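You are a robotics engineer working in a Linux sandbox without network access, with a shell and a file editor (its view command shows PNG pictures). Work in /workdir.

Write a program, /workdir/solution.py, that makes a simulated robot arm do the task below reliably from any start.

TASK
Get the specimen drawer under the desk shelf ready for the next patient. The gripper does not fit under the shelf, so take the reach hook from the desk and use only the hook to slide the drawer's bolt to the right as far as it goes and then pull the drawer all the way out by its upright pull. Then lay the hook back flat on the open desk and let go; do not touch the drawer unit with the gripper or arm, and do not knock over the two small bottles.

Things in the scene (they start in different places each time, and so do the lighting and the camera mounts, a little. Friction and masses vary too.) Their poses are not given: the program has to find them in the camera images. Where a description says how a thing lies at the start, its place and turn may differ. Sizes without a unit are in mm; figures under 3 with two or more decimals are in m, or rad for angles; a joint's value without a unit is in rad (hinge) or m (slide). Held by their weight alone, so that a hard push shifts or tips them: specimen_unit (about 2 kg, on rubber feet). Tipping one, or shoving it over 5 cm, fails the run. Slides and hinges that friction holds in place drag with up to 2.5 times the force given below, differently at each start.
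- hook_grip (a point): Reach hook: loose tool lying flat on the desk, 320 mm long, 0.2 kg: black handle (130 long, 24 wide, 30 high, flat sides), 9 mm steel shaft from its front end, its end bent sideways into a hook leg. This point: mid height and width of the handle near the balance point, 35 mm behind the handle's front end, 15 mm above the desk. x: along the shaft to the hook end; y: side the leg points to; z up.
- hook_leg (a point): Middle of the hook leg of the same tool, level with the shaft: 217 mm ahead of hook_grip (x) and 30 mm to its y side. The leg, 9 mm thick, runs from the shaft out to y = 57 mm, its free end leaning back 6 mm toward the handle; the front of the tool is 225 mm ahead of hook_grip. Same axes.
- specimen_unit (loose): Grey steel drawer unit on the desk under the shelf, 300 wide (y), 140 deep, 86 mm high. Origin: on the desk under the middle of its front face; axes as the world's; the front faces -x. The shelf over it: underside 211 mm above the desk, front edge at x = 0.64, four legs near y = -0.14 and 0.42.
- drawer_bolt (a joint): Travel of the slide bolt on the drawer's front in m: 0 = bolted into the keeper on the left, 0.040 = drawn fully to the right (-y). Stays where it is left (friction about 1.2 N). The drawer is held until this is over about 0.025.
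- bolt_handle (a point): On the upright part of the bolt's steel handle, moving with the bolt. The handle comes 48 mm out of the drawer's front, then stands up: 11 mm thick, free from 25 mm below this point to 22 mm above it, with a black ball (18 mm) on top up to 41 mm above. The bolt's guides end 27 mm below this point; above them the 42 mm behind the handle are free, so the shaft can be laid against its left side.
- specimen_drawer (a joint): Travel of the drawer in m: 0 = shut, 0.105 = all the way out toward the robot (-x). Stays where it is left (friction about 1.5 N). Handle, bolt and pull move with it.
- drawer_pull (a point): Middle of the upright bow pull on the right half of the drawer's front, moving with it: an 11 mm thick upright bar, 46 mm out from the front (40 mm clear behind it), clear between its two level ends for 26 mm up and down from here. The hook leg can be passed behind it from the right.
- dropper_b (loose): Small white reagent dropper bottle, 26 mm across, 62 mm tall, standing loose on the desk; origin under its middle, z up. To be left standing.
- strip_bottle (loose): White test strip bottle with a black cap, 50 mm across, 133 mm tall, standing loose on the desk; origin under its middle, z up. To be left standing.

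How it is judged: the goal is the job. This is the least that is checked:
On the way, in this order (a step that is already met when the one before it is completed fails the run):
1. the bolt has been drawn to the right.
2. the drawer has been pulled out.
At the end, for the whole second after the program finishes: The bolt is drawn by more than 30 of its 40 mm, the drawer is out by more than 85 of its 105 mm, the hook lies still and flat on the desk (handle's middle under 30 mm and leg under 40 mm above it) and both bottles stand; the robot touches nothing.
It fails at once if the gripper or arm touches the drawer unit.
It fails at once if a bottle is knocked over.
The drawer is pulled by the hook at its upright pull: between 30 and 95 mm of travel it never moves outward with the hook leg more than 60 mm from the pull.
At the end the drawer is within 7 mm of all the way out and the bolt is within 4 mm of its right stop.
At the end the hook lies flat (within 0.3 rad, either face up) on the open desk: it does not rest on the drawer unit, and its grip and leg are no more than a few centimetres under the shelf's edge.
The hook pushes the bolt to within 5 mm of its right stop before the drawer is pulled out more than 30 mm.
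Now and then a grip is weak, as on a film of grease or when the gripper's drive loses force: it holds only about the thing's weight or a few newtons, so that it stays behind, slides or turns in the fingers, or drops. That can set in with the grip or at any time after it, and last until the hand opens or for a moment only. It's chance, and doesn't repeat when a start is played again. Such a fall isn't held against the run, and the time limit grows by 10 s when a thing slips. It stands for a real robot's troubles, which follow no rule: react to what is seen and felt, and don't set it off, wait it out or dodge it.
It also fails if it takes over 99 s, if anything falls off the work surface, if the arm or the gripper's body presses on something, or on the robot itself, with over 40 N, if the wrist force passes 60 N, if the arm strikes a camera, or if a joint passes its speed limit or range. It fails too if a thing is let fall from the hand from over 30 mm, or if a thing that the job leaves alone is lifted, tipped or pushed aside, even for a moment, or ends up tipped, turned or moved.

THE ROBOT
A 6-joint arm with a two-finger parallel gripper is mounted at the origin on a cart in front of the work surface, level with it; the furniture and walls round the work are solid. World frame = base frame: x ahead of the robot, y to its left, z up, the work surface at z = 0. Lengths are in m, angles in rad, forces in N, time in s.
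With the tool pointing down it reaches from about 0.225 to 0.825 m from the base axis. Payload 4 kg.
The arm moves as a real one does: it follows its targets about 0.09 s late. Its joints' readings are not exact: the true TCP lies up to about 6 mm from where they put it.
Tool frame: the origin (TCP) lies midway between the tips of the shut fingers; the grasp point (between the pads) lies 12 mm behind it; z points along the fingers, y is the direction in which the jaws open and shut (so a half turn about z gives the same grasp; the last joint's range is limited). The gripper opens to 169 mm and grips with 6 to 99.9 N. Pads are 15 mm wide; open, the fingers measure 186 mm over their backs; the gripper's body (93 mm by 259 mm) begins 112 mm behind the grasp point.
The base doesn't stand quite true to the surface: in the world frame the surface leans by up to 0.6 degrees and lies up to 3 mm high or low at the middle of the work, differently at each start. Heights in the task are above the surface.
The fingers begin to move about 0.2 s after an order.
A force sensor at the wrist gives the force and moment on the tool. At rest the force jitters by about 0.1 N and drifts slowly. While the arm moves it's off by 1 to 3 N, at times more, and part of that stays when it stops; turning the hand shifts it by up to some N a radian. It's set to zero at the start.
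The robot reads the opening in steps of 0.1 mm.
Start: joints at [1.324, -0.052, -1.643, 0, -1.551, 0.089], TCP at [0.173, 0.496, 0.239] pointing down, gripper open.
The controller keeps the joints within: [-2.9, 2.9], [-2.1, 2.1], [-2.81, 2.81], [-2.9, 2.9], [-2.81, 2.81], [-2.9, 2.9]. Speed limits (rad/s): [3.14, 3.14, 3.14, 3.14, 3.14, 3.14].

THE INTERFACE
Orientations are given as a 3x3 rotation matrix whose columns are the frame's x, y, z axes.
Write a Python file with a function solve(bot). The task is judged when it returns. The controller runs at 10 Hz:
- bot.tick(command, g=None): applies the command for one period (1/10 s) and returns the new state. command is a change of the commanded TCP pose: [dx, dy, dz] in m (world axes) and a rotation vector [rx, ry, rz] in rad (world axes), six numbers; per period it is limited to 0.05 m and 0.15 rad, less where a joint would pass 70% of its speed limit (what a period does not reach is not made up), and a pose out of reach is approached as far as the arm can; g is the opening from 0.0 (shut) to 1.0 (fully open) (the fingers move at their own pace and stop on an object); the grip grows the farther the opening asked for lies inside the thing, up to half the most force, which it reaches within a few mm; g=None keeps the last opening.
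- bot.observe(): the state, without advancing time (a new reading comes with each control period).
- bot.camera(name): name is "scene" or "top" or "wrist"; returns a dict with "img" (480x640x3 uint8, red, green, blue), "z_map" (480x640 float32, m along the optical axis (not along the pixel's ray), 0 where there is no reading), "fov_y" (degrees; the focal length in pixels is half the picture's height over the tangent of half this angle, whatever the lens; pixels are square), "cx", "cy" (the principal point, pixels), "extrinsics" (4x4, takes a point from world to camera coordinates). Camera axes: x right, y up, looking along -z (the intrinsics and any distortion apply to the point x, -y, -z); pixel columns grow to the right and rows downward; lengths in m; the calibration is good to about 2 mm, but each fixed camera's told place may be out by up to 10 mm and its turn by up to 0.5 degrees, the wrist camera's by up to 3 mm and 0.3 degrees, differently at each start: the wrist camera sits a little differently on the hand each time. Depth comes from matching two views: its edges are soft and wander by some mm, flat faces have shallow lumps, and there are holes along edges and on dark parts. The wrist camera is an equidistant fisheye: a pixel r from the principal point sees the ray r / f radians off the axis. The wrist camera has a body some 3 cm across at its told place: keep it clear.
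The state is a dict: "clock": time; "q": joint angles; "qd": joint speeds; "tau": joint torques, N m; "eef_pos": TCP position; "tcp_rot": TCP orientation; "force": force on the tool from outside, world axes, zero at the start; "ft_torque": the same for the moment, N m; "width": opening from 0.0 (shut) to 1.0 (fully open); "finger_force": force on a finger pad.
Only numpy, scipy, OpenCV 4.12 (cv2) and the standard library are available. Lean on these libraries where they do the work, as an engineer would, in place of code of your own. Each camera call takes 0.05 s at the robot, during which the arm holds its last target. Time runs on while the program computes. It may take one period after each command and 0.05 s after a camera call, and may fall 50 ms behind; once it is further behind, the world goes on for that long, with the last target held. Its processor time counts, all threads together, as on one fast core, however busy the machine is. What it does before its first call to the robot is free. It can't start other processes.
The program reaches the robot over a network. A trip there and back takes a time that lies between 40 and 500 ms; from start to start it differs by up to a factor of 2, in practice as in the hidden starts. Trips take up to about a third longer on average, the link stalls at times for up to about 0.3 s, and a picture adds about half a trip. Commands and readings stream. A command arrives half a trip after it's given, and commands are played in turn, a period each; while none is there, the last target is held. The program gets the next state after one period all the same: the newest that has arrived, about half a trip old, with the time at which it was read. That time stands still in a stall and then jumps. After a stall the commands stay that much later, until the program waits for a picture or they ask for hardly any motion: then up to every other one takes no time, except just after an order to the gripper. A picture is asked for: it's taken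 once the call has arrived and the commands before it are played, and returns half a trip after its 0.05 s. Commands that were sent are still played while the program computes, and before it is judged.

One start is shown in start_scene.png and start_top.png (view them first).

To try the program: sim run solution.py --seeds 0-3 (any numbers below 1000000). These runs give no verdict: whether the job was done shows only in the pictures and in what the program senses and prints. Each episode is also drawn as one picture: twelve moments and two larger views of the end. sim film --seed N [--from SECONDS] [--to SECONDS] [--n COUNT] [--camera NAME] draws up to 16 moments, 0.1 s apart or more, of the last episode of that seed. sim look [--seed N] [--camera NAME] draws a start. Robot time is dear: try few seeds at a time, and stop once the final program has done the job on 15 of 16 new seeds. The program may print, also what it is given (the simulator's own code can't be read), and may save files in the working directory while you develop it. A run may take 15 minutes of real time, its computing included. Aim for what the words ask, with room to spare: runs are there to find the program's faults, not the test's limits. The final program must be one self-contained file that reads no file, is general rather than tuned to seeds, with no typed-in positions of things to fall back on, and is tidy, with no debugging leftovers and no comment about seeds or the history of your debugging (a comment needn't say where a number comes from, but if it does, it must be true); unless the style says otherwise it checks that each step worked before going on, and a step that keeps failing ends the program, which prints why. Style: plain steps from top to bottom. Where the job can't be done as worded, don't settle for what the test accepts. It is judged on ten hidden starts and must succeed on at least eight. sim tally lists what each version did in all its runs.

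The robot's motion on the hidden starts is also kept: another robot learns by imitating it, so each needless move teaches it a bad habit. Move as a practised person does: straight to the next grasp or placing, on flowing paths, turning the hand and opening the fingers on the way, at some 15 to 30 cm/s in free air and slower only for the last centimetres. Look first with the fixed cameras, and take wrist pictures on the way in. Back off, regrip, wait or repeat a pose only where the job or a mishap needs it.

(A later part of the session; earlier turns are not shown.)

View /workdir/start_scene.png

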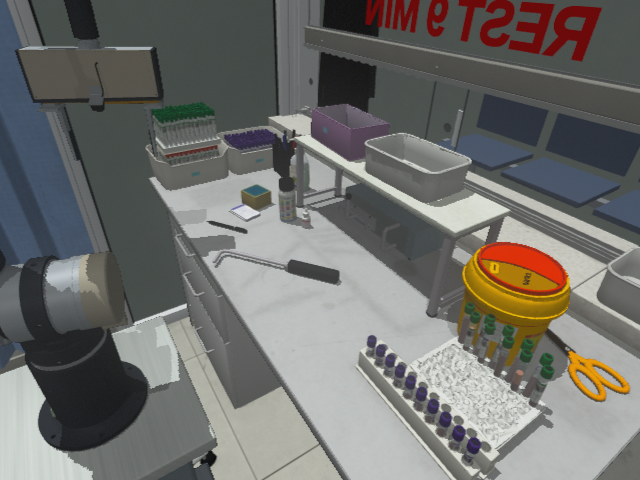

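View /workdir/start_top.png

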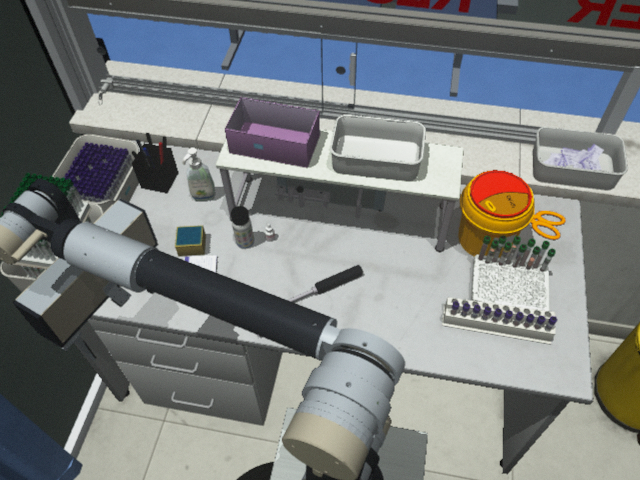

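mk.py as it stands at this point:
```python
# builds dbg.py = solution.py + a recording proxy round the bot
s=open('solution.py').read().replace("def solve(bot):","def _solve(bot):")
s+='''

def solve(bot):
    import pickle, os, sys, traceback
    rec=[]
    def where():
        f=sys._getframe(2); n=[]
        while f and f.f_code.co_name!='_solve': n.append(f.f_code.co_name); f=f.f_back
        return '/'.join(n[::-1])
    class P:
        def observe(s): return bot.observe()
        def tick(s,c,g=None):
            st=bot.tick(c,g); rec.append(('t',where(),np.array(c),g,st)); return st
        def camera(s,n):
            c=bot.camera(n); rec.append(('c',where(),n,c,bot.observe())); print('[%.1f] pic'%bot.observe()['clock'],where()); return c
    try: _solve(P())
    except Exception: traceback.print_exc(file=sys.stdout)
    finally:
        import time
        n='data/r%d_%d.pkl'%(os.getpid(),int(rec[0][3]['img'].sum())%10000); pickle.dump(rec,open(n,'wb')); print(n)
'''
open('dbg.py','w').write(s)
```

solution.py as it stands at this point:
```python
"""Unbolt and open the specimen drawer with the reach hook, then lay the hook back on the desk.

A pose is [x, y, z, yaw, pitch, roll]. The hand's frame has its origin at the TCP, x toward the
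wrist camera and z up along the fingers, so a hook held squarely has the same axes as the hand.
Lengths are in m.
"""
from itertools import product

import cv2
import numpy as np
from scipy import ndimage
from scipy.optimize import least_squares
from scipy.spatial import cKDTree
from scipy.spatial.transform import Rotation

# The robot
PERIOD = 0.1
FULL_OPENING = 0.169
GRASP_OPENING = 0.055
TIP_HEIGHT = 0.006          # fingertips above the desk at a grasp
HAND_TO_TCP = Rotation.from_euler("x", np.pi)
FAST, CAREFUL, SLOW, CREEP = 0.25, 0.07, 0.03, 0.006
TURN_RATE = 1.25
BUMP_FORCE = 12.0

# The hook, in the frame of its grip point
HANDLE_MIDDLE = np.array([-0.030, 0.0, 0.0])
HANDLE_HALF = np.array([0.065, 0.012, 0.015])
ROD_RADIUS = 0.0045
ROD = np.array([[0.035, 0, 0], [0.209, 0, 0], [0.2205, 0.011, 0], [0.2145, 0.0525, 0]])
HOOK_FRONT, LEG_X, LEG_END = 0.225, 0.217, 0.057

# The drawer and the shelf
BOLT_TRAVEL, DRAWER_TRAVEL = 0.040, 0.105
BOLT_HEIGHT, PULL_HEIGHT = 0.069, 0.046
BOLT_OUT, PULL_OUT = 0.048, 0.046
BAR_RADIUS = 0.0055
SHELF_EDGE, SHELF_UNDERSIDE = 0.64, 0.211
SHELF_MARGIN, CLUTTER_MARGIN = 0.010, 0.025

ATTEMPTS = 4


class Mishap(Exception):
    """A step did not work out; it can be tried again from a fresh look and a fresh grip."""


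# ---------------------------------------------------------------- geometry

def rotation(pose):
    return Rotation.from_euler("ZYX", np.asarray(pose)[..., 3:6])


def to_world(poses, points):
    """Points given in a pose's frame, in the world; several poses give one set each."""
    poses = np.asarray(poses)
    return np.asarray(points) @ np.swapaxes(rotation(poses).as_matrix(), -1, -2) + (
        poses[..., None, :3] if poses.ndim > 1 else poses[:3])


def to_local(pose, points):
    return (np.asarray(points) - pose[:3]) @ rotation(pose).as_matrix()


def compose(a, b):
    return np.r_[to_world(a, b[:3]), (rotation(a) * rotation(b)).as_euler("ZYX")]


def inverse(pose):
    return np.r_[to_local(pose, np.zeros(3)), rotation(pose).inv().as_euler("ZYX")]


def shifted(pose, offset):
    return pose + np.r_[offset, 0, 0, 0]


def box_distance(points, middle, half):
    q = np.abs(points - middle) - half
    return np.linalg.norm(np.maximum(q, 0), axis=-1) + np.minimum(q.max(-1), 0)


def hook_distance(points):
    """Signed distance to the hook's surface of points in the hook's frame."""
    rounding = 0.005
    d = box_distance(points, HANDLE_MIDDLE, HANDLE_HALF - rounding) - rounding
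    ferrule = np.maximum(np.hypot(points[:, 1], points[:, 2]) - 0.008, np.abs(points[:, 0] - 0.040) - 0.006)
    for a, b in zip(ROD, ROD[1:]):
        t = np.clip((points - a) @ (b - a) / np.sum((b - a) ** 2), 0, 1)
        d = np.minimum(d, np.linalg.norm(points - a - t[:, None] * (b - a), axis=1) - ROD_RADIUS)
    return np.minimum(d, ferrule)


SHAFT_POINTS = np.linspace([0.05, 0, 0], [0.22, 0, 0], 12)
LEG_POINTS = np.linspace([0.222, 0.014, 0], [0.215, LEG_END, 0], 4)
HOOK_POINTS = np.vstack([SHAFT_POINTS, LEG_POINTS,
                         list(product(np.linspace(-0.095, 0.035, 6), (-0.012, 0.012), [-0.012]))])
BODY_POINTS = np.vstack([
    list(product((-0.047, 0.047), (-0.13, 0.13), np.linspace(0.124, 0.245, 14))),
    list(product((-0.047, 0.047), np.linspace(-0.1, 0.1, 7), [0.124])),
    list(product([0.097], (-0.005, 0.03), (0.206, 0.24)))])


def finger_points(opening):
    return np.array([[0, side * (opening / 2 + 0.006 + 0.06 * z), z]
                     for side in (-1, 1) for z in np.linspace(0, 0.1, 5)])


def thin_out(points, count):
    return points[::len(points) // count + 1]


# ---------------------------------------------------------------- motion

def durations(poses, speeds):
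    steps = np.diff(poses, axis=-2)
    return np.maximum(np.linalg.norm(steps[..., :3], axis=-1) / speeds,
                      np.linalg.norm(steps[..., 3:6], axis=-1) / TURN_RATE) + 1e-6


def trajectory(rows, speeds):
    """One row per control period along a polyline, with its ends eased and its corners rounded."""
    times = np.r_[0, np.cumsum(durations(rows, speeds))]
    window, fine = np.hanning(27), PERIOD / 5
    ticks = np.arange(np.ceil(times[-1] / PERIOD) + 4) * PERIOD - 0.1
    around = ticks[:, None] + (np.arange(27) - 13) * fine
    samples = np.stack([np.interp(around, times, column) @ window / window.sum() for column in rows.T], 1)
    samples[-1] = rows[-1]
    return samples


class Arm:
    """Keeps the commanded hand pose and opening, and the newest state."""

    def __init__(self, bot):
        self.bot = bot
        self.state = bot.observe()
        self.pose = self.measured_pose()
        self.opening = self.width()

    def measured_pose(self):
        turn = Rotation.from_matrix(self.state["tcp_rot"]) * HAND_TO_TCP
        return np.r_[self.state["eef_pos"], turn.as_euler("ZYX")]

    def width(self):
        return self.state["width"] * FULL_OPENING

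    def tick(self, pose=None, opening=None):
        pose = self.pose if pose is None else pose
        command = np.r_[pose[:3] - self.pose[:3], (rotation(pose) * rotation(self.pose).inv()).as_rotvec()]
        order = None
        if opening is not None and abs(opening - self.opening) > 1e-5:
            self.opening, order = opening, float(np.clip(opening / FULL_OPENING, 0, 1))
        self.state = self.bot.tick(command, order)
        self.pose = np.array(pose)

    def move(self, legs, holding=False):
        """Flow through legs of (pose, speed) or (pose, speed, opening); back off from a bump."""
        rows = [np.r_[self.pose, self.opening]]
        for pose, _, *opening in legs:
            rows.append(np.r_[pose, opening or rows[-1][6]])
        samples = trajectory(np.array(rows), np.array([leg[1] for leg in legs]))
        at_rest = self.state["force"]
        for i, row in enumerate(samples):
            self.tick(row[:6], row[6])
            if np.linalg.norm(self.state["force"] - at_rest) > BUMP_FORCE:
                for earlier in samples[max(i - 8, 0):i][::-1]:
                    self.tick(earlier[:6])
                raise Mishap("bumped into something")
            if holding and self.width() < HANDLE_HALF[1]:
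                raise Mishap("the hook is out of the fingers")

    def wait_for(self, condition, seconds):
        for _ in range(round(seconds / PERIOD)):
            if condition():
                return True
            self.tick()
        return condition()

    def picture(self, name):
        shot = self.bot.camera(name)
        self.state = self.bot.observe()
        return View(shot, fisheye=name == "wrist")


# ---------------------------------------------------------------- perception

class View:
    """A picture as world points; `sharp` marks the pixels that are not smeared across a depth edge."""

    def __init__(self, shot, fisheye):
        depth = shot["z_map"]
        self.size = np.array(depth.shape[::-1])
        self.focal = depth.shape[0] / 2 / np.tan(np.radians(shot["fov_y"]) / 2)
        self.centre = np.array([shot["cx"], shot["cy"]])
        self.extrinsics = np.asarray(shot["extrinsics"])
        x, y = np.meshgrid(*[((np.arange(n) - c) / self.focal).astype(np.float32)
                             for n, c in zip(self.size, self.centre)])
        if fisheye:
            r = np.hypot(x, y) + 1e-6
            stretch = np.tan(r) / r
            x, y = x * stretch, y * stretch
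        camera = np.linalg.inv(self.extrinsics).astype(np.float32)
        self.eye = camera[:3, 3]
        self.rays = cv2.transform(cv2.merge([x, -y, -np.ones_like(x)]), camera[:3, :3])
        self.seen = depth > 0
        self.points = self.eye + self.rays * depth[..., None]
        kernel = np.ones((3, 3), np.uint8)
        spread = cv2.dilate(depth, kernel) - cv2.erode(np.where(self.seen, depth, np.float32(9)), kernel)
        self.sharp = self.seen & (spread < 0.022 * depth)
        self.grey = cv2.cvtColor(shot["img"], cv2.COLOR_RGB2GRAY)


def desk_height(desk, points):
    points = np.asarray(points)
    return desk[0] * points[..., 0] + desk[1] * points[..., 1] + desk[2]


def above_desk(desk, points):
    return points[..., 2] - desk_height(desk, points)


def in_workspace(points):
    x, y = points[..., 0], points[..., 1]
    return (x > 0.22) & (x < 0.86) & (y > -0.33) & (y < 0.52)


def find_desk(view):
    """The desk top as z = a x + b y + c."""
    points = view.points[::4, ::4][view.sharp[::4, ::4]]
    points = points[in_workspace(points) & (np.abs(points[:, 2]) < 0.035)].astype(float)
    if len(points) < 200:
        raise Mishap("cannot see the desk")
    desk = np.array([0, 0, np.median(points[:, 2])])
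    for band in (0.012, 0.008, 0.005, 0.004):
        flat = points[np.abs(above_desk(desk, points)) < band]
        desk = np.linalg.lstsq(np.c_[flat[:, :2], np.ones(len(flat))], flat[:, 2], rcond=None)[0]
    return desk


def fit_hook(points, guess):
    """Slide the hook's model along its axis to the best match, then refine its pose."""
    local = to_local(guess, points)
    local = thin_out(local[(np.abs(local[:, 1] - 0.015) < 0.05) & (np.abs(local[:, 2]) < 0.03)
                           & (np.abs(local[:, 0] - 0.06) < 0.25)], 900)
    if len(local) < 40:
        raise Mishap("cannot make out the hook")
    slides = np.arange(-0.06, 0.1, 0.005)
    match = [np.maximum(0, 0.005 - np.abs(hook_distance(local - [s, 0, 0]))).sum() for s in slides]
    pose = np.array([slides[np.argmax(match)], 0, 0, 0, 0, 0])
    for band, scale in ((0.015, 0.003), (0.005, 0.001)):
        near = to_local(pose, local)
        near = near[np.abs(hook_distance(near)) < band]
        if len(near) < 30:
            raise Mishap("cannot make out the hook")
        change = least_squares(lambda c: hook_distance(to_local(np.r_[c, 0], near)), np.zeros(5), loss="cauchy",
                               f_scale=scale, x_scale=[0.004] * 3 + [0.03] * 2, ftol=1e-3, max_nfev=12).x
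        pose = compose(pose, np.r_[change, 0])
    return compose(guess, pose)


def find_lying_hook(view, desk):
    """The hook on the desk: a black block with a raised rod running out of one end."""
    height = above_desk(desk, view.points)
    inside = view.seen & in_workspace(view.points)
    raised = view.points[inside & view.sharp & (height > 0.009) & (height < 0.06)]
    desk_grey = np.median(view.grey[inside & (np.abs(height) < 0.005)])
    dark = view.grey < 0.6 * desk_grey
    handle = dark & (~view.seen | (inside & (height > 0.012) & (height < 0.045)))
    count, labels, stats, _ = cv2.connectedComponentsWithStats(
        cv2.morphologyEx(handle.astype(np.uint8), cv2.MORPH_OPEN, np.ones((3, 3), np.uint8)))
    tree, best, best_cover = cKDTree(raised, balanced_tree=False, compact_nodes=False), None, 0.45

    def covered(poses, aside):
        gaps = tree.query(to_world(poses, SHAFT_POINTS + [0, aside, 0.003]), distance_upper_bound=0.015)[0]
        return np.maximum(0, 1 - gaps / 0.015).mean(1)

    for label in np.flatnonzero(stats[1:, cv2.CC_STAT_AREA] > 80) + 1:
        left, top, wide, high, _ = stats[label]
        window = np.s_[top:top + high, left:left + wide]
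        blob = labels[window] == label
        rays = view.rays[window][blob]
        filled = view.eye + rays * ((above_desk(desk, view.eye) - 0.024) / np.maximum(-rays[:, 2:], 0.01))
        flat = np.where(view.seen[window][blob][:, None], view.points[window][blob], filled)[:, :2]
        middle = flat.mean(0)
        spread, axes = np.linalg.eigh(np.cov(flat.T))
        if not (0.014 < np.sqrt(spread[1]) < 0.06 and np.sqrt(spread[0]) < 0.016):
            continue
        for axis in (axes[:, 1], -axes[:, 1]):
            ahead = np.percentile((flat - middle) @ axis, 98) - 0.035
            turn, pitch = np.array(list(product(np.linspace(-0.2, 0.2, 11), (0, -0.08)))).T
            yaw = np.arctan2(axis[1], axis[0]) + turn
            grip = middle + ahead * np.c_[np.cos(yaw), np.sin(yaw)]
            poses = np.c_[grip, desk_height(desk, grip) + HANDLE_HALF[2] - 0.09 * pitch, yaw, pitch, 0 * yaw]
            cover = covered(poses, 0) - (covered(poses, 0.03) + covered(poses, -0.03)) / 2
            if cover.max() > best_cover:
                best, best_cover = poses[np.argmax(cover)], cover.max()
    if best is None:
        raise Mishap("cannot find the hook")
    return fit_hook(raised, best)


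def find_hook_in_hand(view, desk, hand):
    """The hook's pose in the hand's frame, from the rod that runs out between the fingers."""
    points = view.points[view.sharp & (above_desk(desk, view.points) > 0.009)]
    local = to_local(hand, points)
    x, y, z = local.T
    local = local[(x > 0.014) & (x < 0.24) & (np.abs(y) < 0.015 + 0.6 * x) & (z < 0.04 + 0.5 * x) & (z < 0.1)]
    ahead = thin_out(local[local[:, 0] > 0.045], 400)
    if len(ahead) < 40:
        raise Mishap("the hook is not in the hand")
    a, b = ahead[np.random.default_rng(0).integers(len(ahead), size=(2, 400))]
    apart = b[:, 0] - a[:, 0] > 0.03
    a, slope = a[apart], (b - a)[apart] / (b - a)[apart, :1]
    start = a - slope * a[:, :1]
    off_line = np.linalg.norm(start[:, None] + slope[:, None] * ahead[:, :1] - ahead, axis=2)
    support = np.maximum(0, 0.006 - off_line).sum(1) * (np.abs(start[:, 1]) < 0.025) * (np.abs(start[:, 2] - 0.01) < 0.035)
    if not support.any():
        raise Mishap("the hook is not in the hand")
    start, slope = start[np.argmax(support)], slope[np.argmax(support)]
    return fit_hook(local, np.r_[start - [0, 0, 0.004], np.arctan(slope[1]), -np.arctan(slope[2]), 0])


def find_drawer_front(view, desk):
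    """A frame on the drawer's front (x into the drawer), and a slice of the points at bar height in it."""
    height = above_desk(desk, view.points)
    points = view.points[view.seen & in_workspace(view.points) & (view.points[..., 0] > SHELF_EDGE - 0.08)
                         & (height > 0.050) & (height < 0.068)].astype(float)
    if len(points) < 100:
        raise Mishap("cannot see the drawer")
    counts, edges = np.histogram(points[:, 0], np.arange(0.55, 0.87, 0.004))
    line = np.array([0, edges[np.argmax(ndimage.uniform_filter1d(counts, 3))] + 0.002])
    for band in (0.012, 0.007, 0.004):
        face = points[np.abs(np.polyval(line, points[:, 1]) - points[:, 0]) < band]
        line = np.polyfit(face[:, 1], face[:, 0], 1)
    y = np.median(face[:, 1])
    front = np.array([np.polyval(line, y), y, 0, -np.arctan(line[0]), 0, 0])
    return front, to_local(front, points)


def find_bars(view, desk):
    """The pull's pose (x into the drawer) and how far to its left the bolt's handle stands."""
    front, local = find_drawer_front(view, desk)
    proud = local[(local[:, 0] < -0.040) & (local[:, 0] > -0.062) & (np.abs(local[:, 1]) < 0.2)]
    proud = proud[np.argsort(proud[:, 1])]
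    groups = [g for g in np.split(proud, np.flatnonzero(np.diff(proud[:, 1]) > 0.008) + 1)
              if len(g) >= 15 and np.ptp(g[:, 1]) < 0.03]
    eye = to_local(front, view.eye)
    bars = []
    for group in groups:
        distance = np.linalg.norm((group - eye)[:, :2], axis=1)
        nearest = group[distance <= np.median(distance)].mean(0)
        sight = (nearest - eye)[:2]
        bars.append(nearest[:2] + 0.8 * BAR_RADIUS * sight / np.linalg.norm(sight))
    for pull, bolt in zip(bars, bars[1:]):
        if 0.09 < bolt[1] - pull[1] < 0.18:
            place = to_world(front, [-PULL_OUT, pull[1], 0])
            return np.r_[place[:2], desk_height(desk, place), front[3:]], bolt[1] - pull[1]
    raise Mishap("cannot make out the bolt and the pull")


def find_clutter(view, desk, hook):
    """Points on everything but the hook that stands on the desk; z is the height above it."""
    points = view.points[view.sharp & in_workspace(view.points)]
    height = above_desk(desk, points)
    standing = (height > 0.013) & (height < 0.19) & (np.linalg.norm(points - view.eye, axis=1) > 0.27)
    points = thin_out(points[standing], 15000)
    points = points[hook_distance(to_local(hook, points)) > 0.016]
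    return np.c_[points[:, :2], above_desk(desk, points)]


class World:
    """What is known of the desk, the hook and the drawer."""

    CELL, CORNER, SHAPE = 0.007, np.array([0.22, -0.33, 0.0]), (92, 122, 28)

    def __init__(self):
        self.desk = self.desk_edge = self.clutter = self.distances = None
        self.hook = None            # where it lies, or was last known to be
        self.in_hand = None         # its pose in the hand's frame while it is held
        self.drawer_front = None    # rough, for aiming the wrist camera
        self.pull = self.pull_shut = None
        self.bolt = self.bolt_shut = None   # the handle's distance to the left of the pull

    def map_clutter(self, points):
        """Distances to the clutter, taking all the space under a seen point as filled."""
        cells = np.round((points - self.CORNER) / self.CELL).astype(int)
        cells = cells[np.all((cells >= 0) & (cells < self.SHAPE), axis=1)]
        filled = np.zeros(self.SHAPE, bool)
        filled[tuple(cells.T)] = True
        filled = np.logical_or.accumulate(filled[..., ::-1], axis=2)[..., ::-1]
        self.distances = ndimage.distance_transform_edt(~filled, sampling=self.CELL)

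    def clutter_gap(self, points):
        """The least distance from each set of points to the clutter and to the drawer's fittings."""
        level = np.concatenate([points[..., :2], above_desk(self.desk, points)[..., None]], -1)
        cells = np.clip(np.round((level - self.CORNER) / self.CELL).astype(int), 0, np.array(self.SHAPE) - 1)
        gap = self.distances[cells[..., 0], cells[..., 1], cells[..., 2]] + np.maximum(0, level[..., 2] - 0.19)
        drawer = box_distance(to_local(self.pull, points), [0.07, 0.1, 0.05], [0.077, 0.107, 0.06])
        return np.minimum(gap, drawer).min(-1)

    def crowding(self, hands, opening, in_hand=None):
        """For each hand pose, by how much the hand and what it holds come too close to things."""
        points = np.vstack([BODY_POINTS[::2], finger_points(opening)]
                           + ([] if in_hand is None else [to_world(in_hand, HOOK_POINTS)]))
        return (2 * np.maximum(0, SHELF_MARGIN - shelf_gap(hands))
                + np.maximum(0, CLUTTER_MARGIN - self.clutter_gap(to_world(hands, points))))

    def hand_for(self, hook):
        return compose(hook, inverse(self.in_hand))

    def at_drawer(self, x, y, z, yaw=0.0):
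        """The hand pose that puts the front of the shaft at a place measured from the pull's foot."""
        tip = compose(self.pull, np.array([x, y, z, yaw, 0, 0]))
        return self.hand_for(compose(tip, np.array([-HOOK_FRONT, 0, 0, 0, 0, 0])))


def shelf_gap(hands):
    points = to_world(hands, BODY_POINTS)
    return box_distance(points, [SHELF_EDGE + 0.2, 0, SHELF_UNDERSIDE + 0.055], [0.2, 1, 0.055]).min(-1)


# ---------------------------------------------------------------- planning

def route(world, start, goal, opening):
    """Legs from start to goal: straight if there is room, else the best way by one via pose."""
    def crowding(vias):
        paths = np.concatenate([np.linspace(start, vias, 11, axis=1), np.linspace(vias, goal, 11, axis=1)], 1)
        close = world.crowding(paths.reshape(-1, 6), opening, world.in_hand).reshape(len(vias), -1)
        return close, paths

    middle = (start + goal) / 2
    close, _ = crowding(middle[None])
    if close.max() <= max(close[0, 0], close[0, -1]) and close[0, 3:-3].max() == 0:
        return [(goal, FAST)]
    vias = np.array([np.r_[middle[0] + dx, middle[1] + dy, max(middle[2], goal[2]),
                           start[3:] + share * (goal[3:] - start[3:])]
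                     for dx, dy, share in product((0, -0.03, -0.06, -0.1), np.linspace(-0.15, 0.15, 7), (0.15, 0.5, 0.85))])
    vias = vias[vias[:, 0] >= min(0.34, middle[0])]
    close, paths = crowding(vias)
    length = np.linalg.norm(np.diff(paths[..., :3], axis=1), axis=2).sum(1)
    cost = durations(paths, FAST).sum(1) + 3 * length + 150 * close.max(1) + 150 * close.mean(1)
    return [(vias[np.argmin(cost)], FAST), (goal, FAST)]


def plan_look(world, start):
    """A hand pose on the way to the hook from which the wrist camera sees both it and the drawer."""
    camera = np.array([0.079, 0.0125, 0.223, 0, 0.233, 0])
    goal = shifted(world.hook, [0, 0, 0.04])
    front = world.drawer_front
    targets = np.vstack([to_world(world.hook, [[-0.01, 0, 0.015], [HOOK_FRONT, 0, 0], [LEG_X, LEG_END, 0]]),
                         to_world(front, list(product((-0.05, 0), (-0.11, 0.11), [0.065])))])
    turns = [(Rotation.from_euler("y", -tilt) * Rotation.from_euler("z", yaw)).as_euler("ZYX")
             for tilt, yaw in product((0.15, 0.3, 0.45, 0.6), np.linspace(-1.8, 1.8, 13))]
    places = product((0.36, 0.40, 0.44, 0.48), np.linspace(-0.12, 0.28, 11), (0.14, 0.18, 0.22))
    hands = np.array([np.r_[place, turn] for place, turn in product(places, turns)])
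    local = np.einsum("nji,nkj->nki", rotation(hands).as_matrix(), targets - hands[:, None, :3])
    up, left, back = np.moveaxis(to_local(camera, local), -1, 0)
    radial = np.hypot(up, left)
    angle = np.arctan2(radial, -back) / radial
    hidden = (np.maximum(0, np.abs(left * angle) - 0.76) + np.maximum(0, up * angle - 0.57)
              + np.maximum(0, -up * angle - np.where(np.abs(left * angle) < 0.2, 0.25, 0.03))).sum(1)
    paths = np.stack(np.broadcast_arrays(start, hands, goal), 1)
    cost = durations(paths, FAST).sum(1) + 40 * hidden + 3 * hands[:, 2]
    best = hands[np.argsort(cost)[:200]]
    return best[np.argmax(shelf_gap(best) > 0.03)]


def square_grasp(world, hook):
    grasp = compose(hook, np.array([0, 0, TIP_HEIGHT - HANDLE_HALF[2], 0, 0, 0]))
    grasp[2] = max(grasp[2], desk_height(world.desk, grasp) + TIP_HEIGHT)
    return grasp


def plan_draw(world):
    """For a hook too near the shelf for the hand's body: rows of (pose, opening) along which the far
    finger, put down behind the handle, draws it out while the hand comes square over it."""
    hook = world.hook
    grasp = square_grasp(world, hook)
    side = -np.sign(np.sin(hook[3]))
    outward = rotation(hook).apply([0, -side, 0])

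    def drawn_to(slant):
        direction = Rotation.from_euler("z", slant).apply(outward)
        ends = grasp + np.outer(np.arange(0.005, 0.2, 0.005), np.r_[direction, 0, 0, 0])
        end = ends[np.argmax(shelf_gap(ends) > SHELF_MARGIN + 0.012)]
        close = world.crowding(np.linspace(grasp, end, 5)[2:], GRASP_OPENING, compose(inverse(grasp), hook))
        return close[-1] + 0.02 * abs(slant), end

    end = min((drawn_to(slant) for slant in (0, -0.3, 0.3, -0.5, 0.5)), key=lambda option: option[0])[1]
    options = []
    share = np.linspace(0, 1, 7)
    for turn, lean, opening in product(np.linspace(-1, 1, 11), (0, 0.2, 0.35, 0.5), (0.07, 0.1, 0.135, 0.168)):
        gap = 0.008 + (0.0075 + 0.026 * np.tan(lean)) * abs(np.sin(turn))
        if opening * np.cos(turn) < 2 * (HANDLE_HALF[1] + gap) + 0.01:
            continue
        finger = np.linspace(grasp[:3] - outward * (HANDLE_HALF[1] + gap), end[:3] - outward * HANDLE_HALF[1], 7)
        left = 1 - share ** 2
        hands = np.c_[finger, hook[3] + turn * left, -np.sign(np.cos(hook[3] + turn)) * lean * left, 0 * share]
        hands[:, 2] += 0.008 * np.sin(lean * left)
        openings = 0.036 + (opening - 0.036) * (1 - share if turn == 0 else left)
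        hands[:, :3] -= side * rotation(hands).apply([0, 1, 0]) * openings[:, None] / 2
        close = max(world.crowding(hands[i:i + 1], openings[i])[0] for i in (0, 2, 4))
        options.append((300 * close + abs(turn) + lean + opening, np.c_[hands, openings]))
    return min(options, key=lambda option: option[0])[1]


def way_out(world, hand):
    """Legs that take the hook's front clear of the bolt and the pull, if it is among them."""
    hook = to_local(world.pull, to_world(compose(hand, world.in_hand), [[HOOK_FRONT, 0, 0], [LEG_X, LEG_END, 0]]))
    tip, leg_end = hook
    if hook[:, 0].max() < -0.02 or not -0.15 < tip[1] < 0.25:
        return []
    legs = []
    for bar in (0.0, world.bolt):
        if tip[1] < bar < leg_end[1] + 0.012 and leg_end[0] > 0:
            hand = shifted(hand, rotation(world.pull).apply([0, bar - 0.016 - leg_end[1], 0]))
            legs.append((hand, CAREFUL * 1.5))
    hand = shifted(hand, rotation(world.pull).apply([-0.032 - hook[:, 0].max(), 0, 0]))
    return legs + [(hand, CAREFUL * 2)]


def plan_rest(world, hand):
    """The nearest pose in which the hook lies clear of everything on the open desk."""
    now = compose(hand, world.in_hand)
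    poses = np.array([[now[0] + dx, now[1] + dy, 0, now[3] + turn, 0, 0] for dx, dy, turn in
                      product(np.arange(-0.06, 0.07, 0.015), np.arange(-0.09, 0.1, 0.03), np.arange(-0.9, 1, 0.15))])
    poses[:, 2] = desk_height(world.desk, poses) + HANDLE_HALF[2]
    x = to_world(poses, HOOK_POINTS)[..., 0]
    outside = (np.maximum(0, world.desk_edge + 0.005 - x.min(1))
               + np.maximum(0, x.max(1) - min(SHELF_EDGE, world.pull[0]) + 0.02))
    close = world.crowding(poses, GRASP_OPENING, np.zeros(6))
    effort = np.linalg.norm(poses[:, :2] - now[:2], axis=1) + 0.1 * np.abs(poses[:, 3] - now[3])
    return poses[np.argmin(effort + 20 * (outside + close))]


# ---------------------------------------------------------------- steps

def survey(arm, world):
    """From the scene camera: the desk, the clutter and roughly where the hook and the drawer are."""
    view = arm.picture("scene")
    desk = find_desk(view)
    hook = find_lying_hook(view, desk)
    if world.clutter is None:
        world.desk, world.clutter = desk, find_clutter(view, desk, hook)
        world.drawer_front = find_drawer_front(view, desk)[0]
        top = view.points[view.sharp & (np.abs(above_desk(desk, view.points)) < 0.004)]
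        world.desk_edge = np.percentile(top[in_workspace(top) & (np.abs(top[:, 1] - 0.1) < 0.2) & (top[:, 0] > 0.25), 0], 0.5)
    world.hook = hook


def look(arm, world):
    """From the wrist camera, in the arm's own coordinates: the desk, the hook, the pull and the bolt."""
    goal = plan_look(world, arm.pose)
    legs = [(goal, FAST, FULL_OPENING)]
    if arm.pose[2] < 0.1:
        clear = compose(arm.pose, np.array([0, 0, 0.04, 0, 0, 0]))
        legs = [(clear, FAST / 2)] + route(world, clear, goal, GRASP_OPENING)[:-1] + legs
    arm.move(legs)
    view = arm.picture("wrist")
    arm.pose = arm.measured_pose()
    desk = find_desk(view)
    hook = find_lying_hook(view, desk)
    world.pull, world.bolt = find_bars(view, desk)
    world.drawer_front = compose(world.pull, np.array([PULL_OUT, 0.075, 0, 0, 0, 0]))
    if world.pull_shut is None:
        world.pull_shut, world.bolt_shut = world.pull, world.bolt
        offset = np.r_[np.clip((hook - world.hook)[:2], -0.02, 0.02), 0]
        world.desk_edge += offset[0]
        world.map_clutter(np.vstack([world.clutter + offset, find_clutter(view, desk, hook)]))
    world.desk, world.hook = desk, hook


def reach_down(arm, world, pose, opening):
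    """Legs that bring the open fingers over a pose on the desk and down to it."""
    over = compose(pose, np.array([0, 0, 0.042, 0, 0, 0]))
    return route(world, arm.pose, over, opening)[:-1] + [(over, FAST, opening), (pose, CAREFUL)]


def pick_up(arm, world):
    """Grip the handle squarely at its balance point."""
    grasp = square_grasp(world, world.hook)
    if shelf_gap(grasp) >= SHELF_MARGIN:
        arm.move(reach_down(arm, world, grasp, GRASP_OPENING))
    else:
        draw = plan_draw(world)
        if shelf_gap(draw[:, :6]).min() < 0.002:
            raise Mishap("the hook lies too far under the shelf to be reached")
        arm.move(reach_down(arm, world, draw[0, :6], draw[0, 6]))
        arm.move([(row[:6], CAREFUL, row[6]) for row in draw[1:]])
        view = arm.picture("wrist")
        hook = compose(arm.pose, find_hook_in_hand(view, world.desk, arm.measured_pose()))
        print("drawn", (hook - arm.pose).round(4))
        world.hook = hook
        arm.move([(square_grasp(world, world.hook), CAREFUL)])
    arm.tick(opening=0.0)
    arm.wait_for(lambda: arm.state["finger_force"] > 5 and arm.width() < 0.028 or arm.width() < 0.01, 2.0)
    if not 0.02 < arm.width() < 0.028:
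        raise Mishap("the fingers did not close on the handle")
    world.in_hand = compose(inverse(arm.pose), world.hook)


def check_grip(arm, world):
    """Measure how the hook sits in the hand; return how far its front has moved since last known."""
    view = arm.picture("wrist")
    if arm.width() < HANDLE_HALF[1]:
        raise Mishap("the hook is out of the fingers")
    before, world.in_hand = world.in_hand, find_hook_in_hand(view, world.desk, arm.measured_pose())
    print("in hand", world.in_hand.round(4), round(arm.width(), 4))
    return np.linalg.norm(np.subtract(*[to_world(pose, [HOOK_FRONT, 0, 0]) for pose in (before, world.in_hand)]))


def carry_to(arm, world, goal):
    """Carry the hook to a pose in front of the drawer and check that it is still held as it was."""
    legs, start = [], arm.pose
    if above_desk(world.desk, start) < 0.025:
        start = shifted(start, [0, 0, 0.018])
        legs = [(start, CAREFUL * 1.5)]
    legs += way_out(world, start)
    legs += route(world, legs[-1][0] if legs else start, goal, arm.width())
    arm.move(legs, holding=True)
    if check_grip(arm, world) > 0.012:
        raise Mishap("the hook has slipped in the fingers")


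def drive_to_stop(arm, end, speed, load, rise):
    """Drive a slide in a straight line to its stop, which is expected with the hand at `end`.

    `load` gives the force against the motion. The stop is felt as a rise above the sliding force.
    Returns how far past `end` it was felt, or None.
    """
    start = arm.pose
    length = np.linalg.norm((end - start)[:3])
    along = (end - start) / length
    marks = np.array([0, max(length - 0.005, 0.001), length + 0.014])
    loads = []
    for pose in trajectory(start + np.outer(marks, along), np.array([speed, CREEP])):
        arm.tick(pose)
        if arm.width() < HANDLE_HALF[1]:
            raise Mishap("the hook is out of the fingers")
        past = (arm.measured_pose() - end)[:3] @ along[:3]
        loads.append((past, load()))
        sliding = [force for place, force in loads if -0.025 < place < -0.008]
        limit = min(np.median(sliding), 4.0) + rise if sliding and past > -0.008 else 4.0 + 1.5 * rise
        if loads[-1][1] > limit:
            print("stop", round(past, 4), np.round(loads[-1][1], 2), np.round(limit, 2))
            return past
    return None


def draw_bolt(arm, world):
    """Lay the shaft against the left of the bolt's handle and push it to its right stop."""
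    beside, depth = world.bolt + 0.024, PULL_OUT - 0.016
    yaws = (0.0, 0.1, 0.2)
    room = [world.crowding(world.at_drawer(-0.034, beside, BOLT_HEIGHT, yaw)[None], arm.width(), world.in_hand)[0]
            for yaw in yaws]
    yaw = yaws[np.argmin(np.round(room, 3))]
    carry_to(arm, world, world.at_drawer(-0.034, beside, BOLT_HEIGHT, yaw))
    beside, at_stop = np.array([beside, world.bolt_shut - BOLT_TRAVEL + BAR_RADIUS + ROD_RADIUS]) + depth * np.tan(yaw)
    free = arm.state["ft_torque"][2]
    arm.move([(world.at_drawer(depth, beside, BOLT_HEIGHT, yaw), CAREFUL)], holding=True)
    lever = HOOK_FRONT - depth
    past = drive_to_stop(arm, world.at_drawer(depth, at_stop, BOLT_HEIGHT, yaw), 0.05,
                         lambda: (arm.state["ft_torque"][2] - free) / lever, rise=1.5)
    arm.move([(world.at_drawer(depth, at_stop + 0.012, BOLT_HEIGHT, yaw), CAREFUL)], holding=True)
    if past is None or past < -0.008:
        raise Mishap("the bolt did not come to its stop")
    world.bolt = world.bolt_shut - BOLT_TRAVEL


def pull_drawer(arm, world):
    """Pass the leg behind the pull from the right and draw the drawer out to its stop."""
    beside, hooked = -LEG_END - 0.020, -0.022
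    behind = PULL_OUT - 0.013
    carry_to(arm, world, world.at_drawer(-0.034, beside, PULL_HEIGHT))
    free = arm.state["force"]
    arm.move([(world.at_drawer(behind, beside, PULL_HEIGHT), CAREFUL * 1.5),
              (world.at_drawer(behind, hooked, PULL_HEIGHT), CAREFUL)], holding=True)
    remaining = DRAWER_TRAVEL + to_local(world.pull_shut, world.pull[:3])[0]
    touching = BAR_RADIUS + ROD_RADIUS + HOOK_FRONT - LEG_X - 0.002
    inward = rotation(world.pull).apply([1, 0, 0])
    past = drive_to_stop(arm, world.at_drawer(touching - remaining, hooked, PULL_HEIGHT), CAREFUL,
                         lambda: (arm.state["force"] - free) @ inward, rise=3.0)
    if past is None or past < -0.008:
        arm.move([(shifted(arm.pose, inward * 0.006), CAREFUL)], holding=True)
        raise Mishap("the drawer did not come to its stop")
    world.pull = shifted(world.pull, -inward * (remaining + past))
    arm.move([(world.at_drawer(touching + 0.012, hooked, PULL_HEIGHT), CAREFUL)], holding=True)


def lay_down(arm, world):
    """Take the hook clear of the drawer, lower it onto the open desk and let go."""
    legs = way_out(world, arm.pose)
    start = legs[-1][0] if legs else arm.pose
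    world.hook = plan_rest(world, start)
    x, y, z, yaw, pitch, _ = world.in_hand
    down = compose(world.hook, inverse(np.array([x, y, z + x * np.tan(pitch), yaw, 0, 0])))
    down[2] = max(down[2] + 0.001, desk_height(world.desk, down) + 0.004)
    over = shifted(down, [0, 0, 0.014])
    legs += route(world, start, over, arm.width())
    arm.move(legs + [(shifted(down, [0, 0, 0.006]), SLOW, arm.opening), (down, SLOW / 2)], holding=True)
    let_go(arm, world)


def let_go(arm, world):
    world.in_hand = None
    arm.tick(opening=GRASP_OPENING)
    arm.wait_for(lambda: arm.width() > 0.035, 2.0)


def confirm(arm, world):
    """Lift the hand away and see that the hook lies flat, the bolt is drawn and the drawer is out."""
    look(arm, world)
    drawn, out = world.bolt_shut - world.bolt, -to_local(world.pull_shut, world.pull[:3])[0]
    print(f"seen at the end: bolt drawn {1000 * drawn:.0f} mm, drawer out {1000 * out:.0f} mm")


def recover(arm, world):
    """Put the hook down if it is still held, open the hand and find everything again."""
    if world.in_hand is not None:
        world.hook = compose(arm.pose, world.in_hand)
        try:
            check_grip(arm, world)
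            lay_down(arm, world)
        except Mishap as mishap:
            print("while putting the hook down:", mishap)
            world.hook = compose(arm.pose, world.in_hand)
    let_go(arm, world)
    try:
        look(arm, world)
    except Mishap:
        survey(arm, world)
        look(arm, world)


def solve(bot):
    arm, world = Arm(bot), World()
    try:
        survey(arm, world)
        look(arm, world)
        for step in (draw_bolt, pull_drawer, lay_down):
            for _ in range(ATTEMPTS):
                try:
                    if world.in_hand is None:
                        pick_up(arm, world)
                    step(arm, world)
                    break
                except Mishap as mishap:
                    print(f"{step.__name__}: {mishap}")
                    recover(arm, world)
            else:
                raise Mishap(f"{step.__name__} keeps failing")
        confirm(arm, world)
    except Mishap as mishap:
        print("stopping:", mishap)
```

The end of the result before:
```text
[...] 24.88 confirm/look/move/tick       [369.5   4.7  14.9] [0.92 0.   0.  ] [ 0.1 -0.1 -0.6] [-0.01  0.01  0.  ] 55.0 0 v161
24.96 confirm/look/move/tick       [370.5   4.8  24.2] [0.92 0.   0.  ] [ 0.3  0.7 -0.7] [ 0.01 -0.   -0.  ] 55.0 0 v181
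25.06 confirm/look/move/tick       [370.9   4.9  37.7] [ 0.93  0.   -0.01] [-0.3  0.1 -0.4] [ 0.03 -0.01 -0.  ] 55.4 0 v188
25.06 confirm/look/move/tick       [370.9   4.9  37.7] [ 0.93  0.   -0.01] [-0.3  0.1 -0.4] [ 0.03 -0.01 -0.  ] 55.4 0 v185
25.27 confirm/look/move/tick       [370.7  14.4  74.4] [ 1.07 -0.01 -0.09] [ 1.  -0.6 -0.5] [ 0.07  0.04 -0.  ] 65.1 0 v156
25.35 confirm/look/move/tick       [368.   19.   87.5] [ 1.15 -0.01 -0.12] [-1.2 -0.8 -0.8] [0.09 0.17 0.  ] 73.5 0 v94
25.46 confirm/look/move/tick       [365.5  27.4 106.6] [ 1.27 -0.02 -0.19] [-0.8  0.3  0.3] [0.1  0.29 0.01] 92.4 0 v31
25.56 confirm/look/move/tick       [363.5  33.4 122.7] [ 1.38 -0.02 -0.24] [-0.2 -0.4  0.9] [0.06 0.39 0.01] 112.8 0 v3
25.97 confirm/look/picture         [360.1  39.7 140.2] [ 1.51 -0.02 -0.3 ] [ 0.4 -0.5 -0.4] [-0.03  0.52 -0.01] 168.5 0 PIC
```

```bash
cd /workdir; python3 - <<'E'
s=open('solution.py').read()
s=s.replace("from itertools import product\n","from collections import deque\nfrom itertools import product\n")
a=s.index("    def move(self, legs"); b=s.index("    def wait_for")
s=s[:a]+'''    def move(self, legs, holding=False, until=None):
        """Flow through legs of (pose, speed) or (pose, speed, opening), backing off from a bump.

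        Returns whether the motion was cut short because `until` became true.
        """
        rows = [np.r_[self.pose, self.opening]]
        for pose, _, *opening in legs:
            rows.append(np.r_[pose, opening or rows[-1][6]])
        samples = trajectory(np.array(rows), np.array([leg[1] for leg in legs]))
        forces = deque([self.state["force"]], maxlen=8)
        for i, row in enumerate(samples):
            self.tick(row[:6], row[6])
            if holding and self.width() < HANDLE_HALF[1]:
                raise Mishap("the hook is out of the fingers")
            if until is not None and until():
                return True
            forces.append(self.state["force"])
            if np.linalg.norm(forces[-1] - forces[0]) > BUMP_FORCE:
                for earlier in samples[max(i - 8, 0):i][::-1]:
                    self.tick(earlier[:6])
                raise Mishap("bumped into something")
        return False

'''+s[b:]
a=s.index("def way_out"); b=s.index("def plan_rest")
s=s[:a]+'''def way_out(world, hand):
    """Legs that take the hook's front clear of the bolt and the pull, if it is among them."""
    hook = compose(hand, world.in_hand)
    tip, leg_end = to_local(world.pull, to_world(hook, [[HOOK_FRONT, 0, 0], [LEG_X, LEG_END, 0]]))
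    front = max(tip[0], leg_end[0])
    if front < -0.02 or not -0.15 < tip[1] < 0.25:
        return []
    legs, ease, aside = [], 0.0, 0.0
    for bar in (0.0, world.bolt):
        if tip[1] < bar < leg_end[1] + 0.012 and leg_end[0] > 0:
            ease, aside = np.clip(0.028 - front, 0, 0.012), bar - 0.016 - leg_end[1]
            legs = [([ease, 0, 0], CAREFUL), ([ease, aside, 0], 2 * CAREFUL)]
        elif bar < tip[1] < bar + 0.02:
            aside = 0.01
            legs = [([0, aside, 0], CAREFUL)]
    legs.append(([-0.032 - front, aside, 0], 2 * CAREFUL))
    return [(shifted(hand, rotation(world.pull).apply(offset)), speed) for offset, speed in legs]


'''+s[b:]
a=s.index("def drive_to_stop"); b=s.index("def lay_down")
s=s[:a]+'''def drive_to_stop(arm, approach, end, speed, load):
    """After the approach, drive a slide straight to its stop, which is expected with the hand at `end`.

    `load` gives the force against the slide, and the stop is felt as a rise above its friction.
    Returns how far past `end` that was.
    """
    along = (end - approach[-1][0])[:3]
    length = np.linalg.norm(along)
    along /= length
    friction = []

    def past():
        return (arm.state["eef_pos"] - end[:3]) @ along

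    def stopped():
        off_line = np.linalg.norm(np.cross(arm.state["eef_pos"] - end[:3], along))
        if off_line < 0.005 and -0.025 < past() < -0.008 and load() > 0.6:
            friction.append(load())
        if past() > -0.008 and len(friction) > 1:
            return load() > np.median(friction) + STOP_RISE
        return load() > MOST_FRICTION + 2 * STOP_RISE

    legs = approach + [(shifted(end, -along * min(0.005, length / 2)), speed), (shifted(end, along * 0.012), CREEP)]
    felt = arm.move(legs, holding=True, until=stopped)
    print("stop", felt, round(past(), 4), np.round(load(), 2), np.round(np.median(friction or [0]), 2))
    if not felt:
        raise Mishap("felt no stop")
    if past() < -0.008:
        raise Mishap("blocked short of the stop")
    return past()


def draw_bolt(arm, world):
    """Lay the shaft against the left of the bolt's handle and push it to its right stop."""
    beside, depth = world.bolt + 0.024, PULL_OUT - 0.016
    yaws = (0.0, 0.1, 0.2)
    crowding = [world.crowding(world.at_drawer(STAND_OFF, beside, BOLT_HEIGHT, yaw)[None], arm.width(), world.in_hand)[0]
                for yaw in yaws]
    yaw = yaws[np.argmin(np.round(crowding, 3))]
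    carry_to(arm, world, world.at_drawer(STAND_OFF, beside, BOLT_HEIGHT, yaw))
    beside, at_stop = np.array([beside, world.bolt_shut - BOLT_TRAVEL + BAR_RADIUS + ROD_RADIUS]) + depth * np.tan(yaw)
    unloaded = arm.state["ft_torque"]
    drive_to_stop(arm, [(world.at_drawer(depth, beside, BOLT_HEIGHT, yaw), 1.5 * CAREFUL)],
                  world.at_drawer(depth, at_stop, BOLT_HEIGHT, yaw), 0.05,
                  lambda: (arm.state["ft_torque"] - unloaded)[2] / (HOOK_FRONT - depth))
    world.bolt, world.bolt_drawn = world.bolt_shut - BOLT_TRAVEL, True


def pull_drawer(arm, world):
    """Pass the leg behind the pull from the right and draw the drawer out to its stop."""
    beside, hooked, behind = -LEG_END - 0.020, -0.022, PULL_OUT - 0.013
    carry_to(arm, world, world.at_drawer(STAND_OFF, beside, PULL_HEIGHT))
    remaining = DRAWER_TRAVEL - world.drawer_travel()
    touching = BAR_RADIUS + 2 * ROD_RADIUS
    unloaded = arm.state["ft_torque"]
    past = drive_to_stop(arm, [(world.at_drawer(behind, beside, PULL_HEIGHT), 1.5 * CAREFUL),
                               (world.at_drawer(behind, hooked, PULL_HEIGHT), CAREFUL)],
                         world.at_drawer(touching - remaining, hooked, PULL_HEIGHT), CAREFUL,
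                         lambda: (unloaded - arm.state["ft_torque"])[1] / SENSOR_HEIGHT)
    world.pull = compose(world.pull, np.array([-remaining - past, 0, 0, 0, 0, 0]))
    world.drawer_out = True


'''+s[b:]
s=s.replace("down[2] + 0.001,","down[2],")
s=s.replace("(shifted(down, [0, 0, 0.006]), SLOW, arm.opening)","(shifted(down, [0, 0, 0.006]), SLOW)")
s=s.replace("legs = [(goal, FAST, FULL_OPENING)]","legs = [(goal, FAST)]")
a=s.index("def confirm"); b=s.index("def recover")
s=s[:a]+'''def check_result(world):
    """Go by the last look: a step that turns out not to be done is marked so and raised."""
    drawn, out = world.bolt_shut - world.bolt, world.drawer_travel()
    print(f"seen: bolt drawn {1000 * drawn:.0f} mm, drawer out {1000 * out:.0f} mm")
    world.bolt_drawn, world.drawer_out = drawn > BOLT_TRAVEL - 0.006, out > DRAWER_TRAVEL - 0.007
    if not (world.bolt_drawn and world.drawer_out and world.hook_at_rest()):
        raise Mishap("the last look shows that the job is not done")


'''+s[b:]
a=s.index("def solve")
s=s[:a]+'''def solve(bot):
    arm, world = Arm(bot), World()
    try:
        survey(arm, world)
        look(arm, world)
        for _ in range(ATTEMPTS):
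            try:
                if not (world.bolt_drawn and world.drawer_out and world.hook_at_rest()):
                    pick_up(arm, world)
                    if not world.bolt_drawn:
                        draw_bolt(arm, world)
                    if not world.drawer_out:
                        pull_drawer(arm, world)
                    lay_down(arm, world)
                    look(arm, world)
                check_result(world)
                print("done")
                return
            except Mishap as mishap:
                print("mishap:", mishap)
                recover(arm, world)
        print(f"stopping: not done after {ATTEMPTS} attempts")
    except Mishap as mishap:
        print("stopping:", mishap)
'''
s=s.replace('''    def map_clutter(''','''    def drawer_travel(self):
        return -to_local(self.pull_shut, self.pull[:3])[0]

    def hook_at_rest(self):
        """Whether the hook lies flat, clear of the shelf and the drawer."""
        points = to_world(self.hook, HOOK_POINTS)
        return (abs(self.hook[4]) < 0.06 and above_desk(self.desk, self.hook) < 0.022
                and points[:, 0].max() < min(SHELF_EDGE, self.pull[0] - BAR_RADIUS))

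    def map_clutter(''')
s=s.replace('''left of the pull

    def drawer''','''left of the pull
        self.bolt_drawn = self.drawer_out = False

    def drawer''')
s=s.replace("BUMP_FORCE = 12.0\n","BUMP_FORCE = 12.0\nSENSOR_HEIGHT = 0.24        # of the force sensor above the held hook\n")
s=s.replace("BAR_RADIUS = 0.0055\n","BAR_RADIUS = 0.0055\nMOST_FRICTION, STOP_RISE = 3.75, 1.0\nSTAND_OFF = -0.034          # the hook's front before it goes in, measured from the pull\n")
s=s.replace("ATTEMPTS = 4","ATTEMPTS = 5")
open('solution.py','w').write(s)
E
python3 mk.py; sim run dbg.py --seeds 4,13,20,27
```

```text
seed 4: ran (26.72 s, 0.36 s of it while the program computed)
  peaks (forces smoothed over 0.04 s; joint_speed as a share of its limit): {'wrist_N': 9.87, 'joint_speed': 0.65}
  printed:
    [0.3] pic survey/picture
    [3.1] pic look/picture
    [6.1] pic pick_up/picture
    drawn [ 2.040e-02  6.200e-03  6.900e-03  2.768e-01  4.900e-03 -1.000e-04]
    [10.5] pic draw_bolt/carry_to/check_grip/picture
    in hand [-0.0019  0.0009  0.007   0.0256 -0.0029 -0.    ] 0.0236
    stop True -0.0015 2.9 1.34
    [15.8] pic pull_drawer/carry_to/check_grip/picture
    in hand [-0.0024 -0.0002  0.0074  0.0317 -0.0002  0.    ] 0.0236
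    stop True -0.0015 4.03 2.51
    [25.3] pic look/picture
    seen: bolt drawn 34 mm, drawer out 106 mm
    done
    data/r2607_1478.pkl
seed 13: stopped at 20.12 s: the force at the wrist passed 60 N (20.12 s, 0.4 s of it while the program computed)
  peaks (forces smoothed over 0.04 s; joint_speed as a share of its limit): {'wrist_N': 60.4, 'joint_speed': 0.48}
  printed:
    [0.3] pic survey/picture
    [3.3] pic look/picture
    [8.0] pic pick_up/picture
    mishap: the hook is not in the hand
    [10.3] pic recover/look/picture
    mishap: the fingers did not close on the handle
    [15.9] pic recover/look/picture
    data/r2604_9270.pkl
seed 20: ran (32.84 s, 0.5 s of it while the program computed)
  peaks (forces smoothed over 0.04 s; joint_speed as a share of its limit): {'wrist_N': 16.47, 'joint_speed': 0.7}
  printed:
    [0.3] pic survey/picture
    [3.2] pic look/picture
    [9.1] pic pick_up/picture
    mishap: the hook is not in the hand
    [10.9] pic recover/look/picture
    [16.9] pic draw_bolt/carry_to/check_grip/picture
    in hand [-0.0027  0.0003  0.0083  0.0181 -0.0013  0.0001] 0.0236
    stop True -0.0023 4.01 2.36
    [21.8] pic pull_drawer/carry_to/check_grip/picture
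    in hand [-0.0016  0.0011  0.0095  0.0106 -0.0014  0.    ] 0.0236
    stop True -0.0012 3.87 2.48
    [31.4] pic look/picture
    seen: bolt drawn 38 mm, drawer out 107 mm
    done
    data/r2605_9171.pkl
seed 27: ran (40.63 s, 0.66 s of it while the program computed)
  peaks (forces smoothed over 0.04 s; joint_speed as a share of its limit): {'wrist_N': 7.86, 'joint_speed': 0.46}
  printed:
    [0.3] pic survey/picture
    [3.3] pic look/picture
    [6.5] pic pick_up/picture
    drawn [ 1.890e-02  3.600e-03  6.600e-03 -1.857e-01  3.100e-03 -1.000e-04]
    [10.4] pic draw_bolt/carry_to/check_grip/picture
    in hand [-0.0012 -0.0011  0.0077  0.1384 -0.0089 -0.    ] 0.0249
    mishap: the hook has slipped in the fingers
    [10.9] pic recover/check_grip/picture
    in hand [-1.100e-03 -1.400e-03  7.200e-03  1.519e-01 -7.100e-03 -1.000e-04] 0.0249
    [15.1] pic recover/look/picture
    [19.0] pic draw_bolt/carry_to/check_grip/picture
    in hand [-0.0017 -0.0025  0.0069 -0.0003 -0.0071 -0.    ] 0.0236
    stop True 0.0009 3.07 2.07
    [24.6] pic pull_drawer/carry_to/check_grip/picture
    in hand [-0.0014 -0.0017  0.0073 -0.0139 -0.0049  0.0001] 0.0236
    stop True -0.0 4.6 2.92
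    [34.6] pic look/picture
    seen: bolt drawn 39 mm, drawer out 105 mm
    mishap: the last look shows that the job is not done
    [36.7] pic recover/look/picture
    [37.1] pic recover/survey/picture
    [39.1] pic recover/look/picture
    seen: bolt drawn 37 mm, drawer out 106 mm
    done
    data/r2606_9125.pkl
seed 4 drawn, picture: /workdir/pics/film_16_4.png
seed 13 drawn, picture: /workdir/pics/film_16_13.png
seed 20 drawn, picture: /workdir/pics/film_16_20.png
seed 27 drawn, picture: /workdir/pics/film_16_27.png
4 run
```

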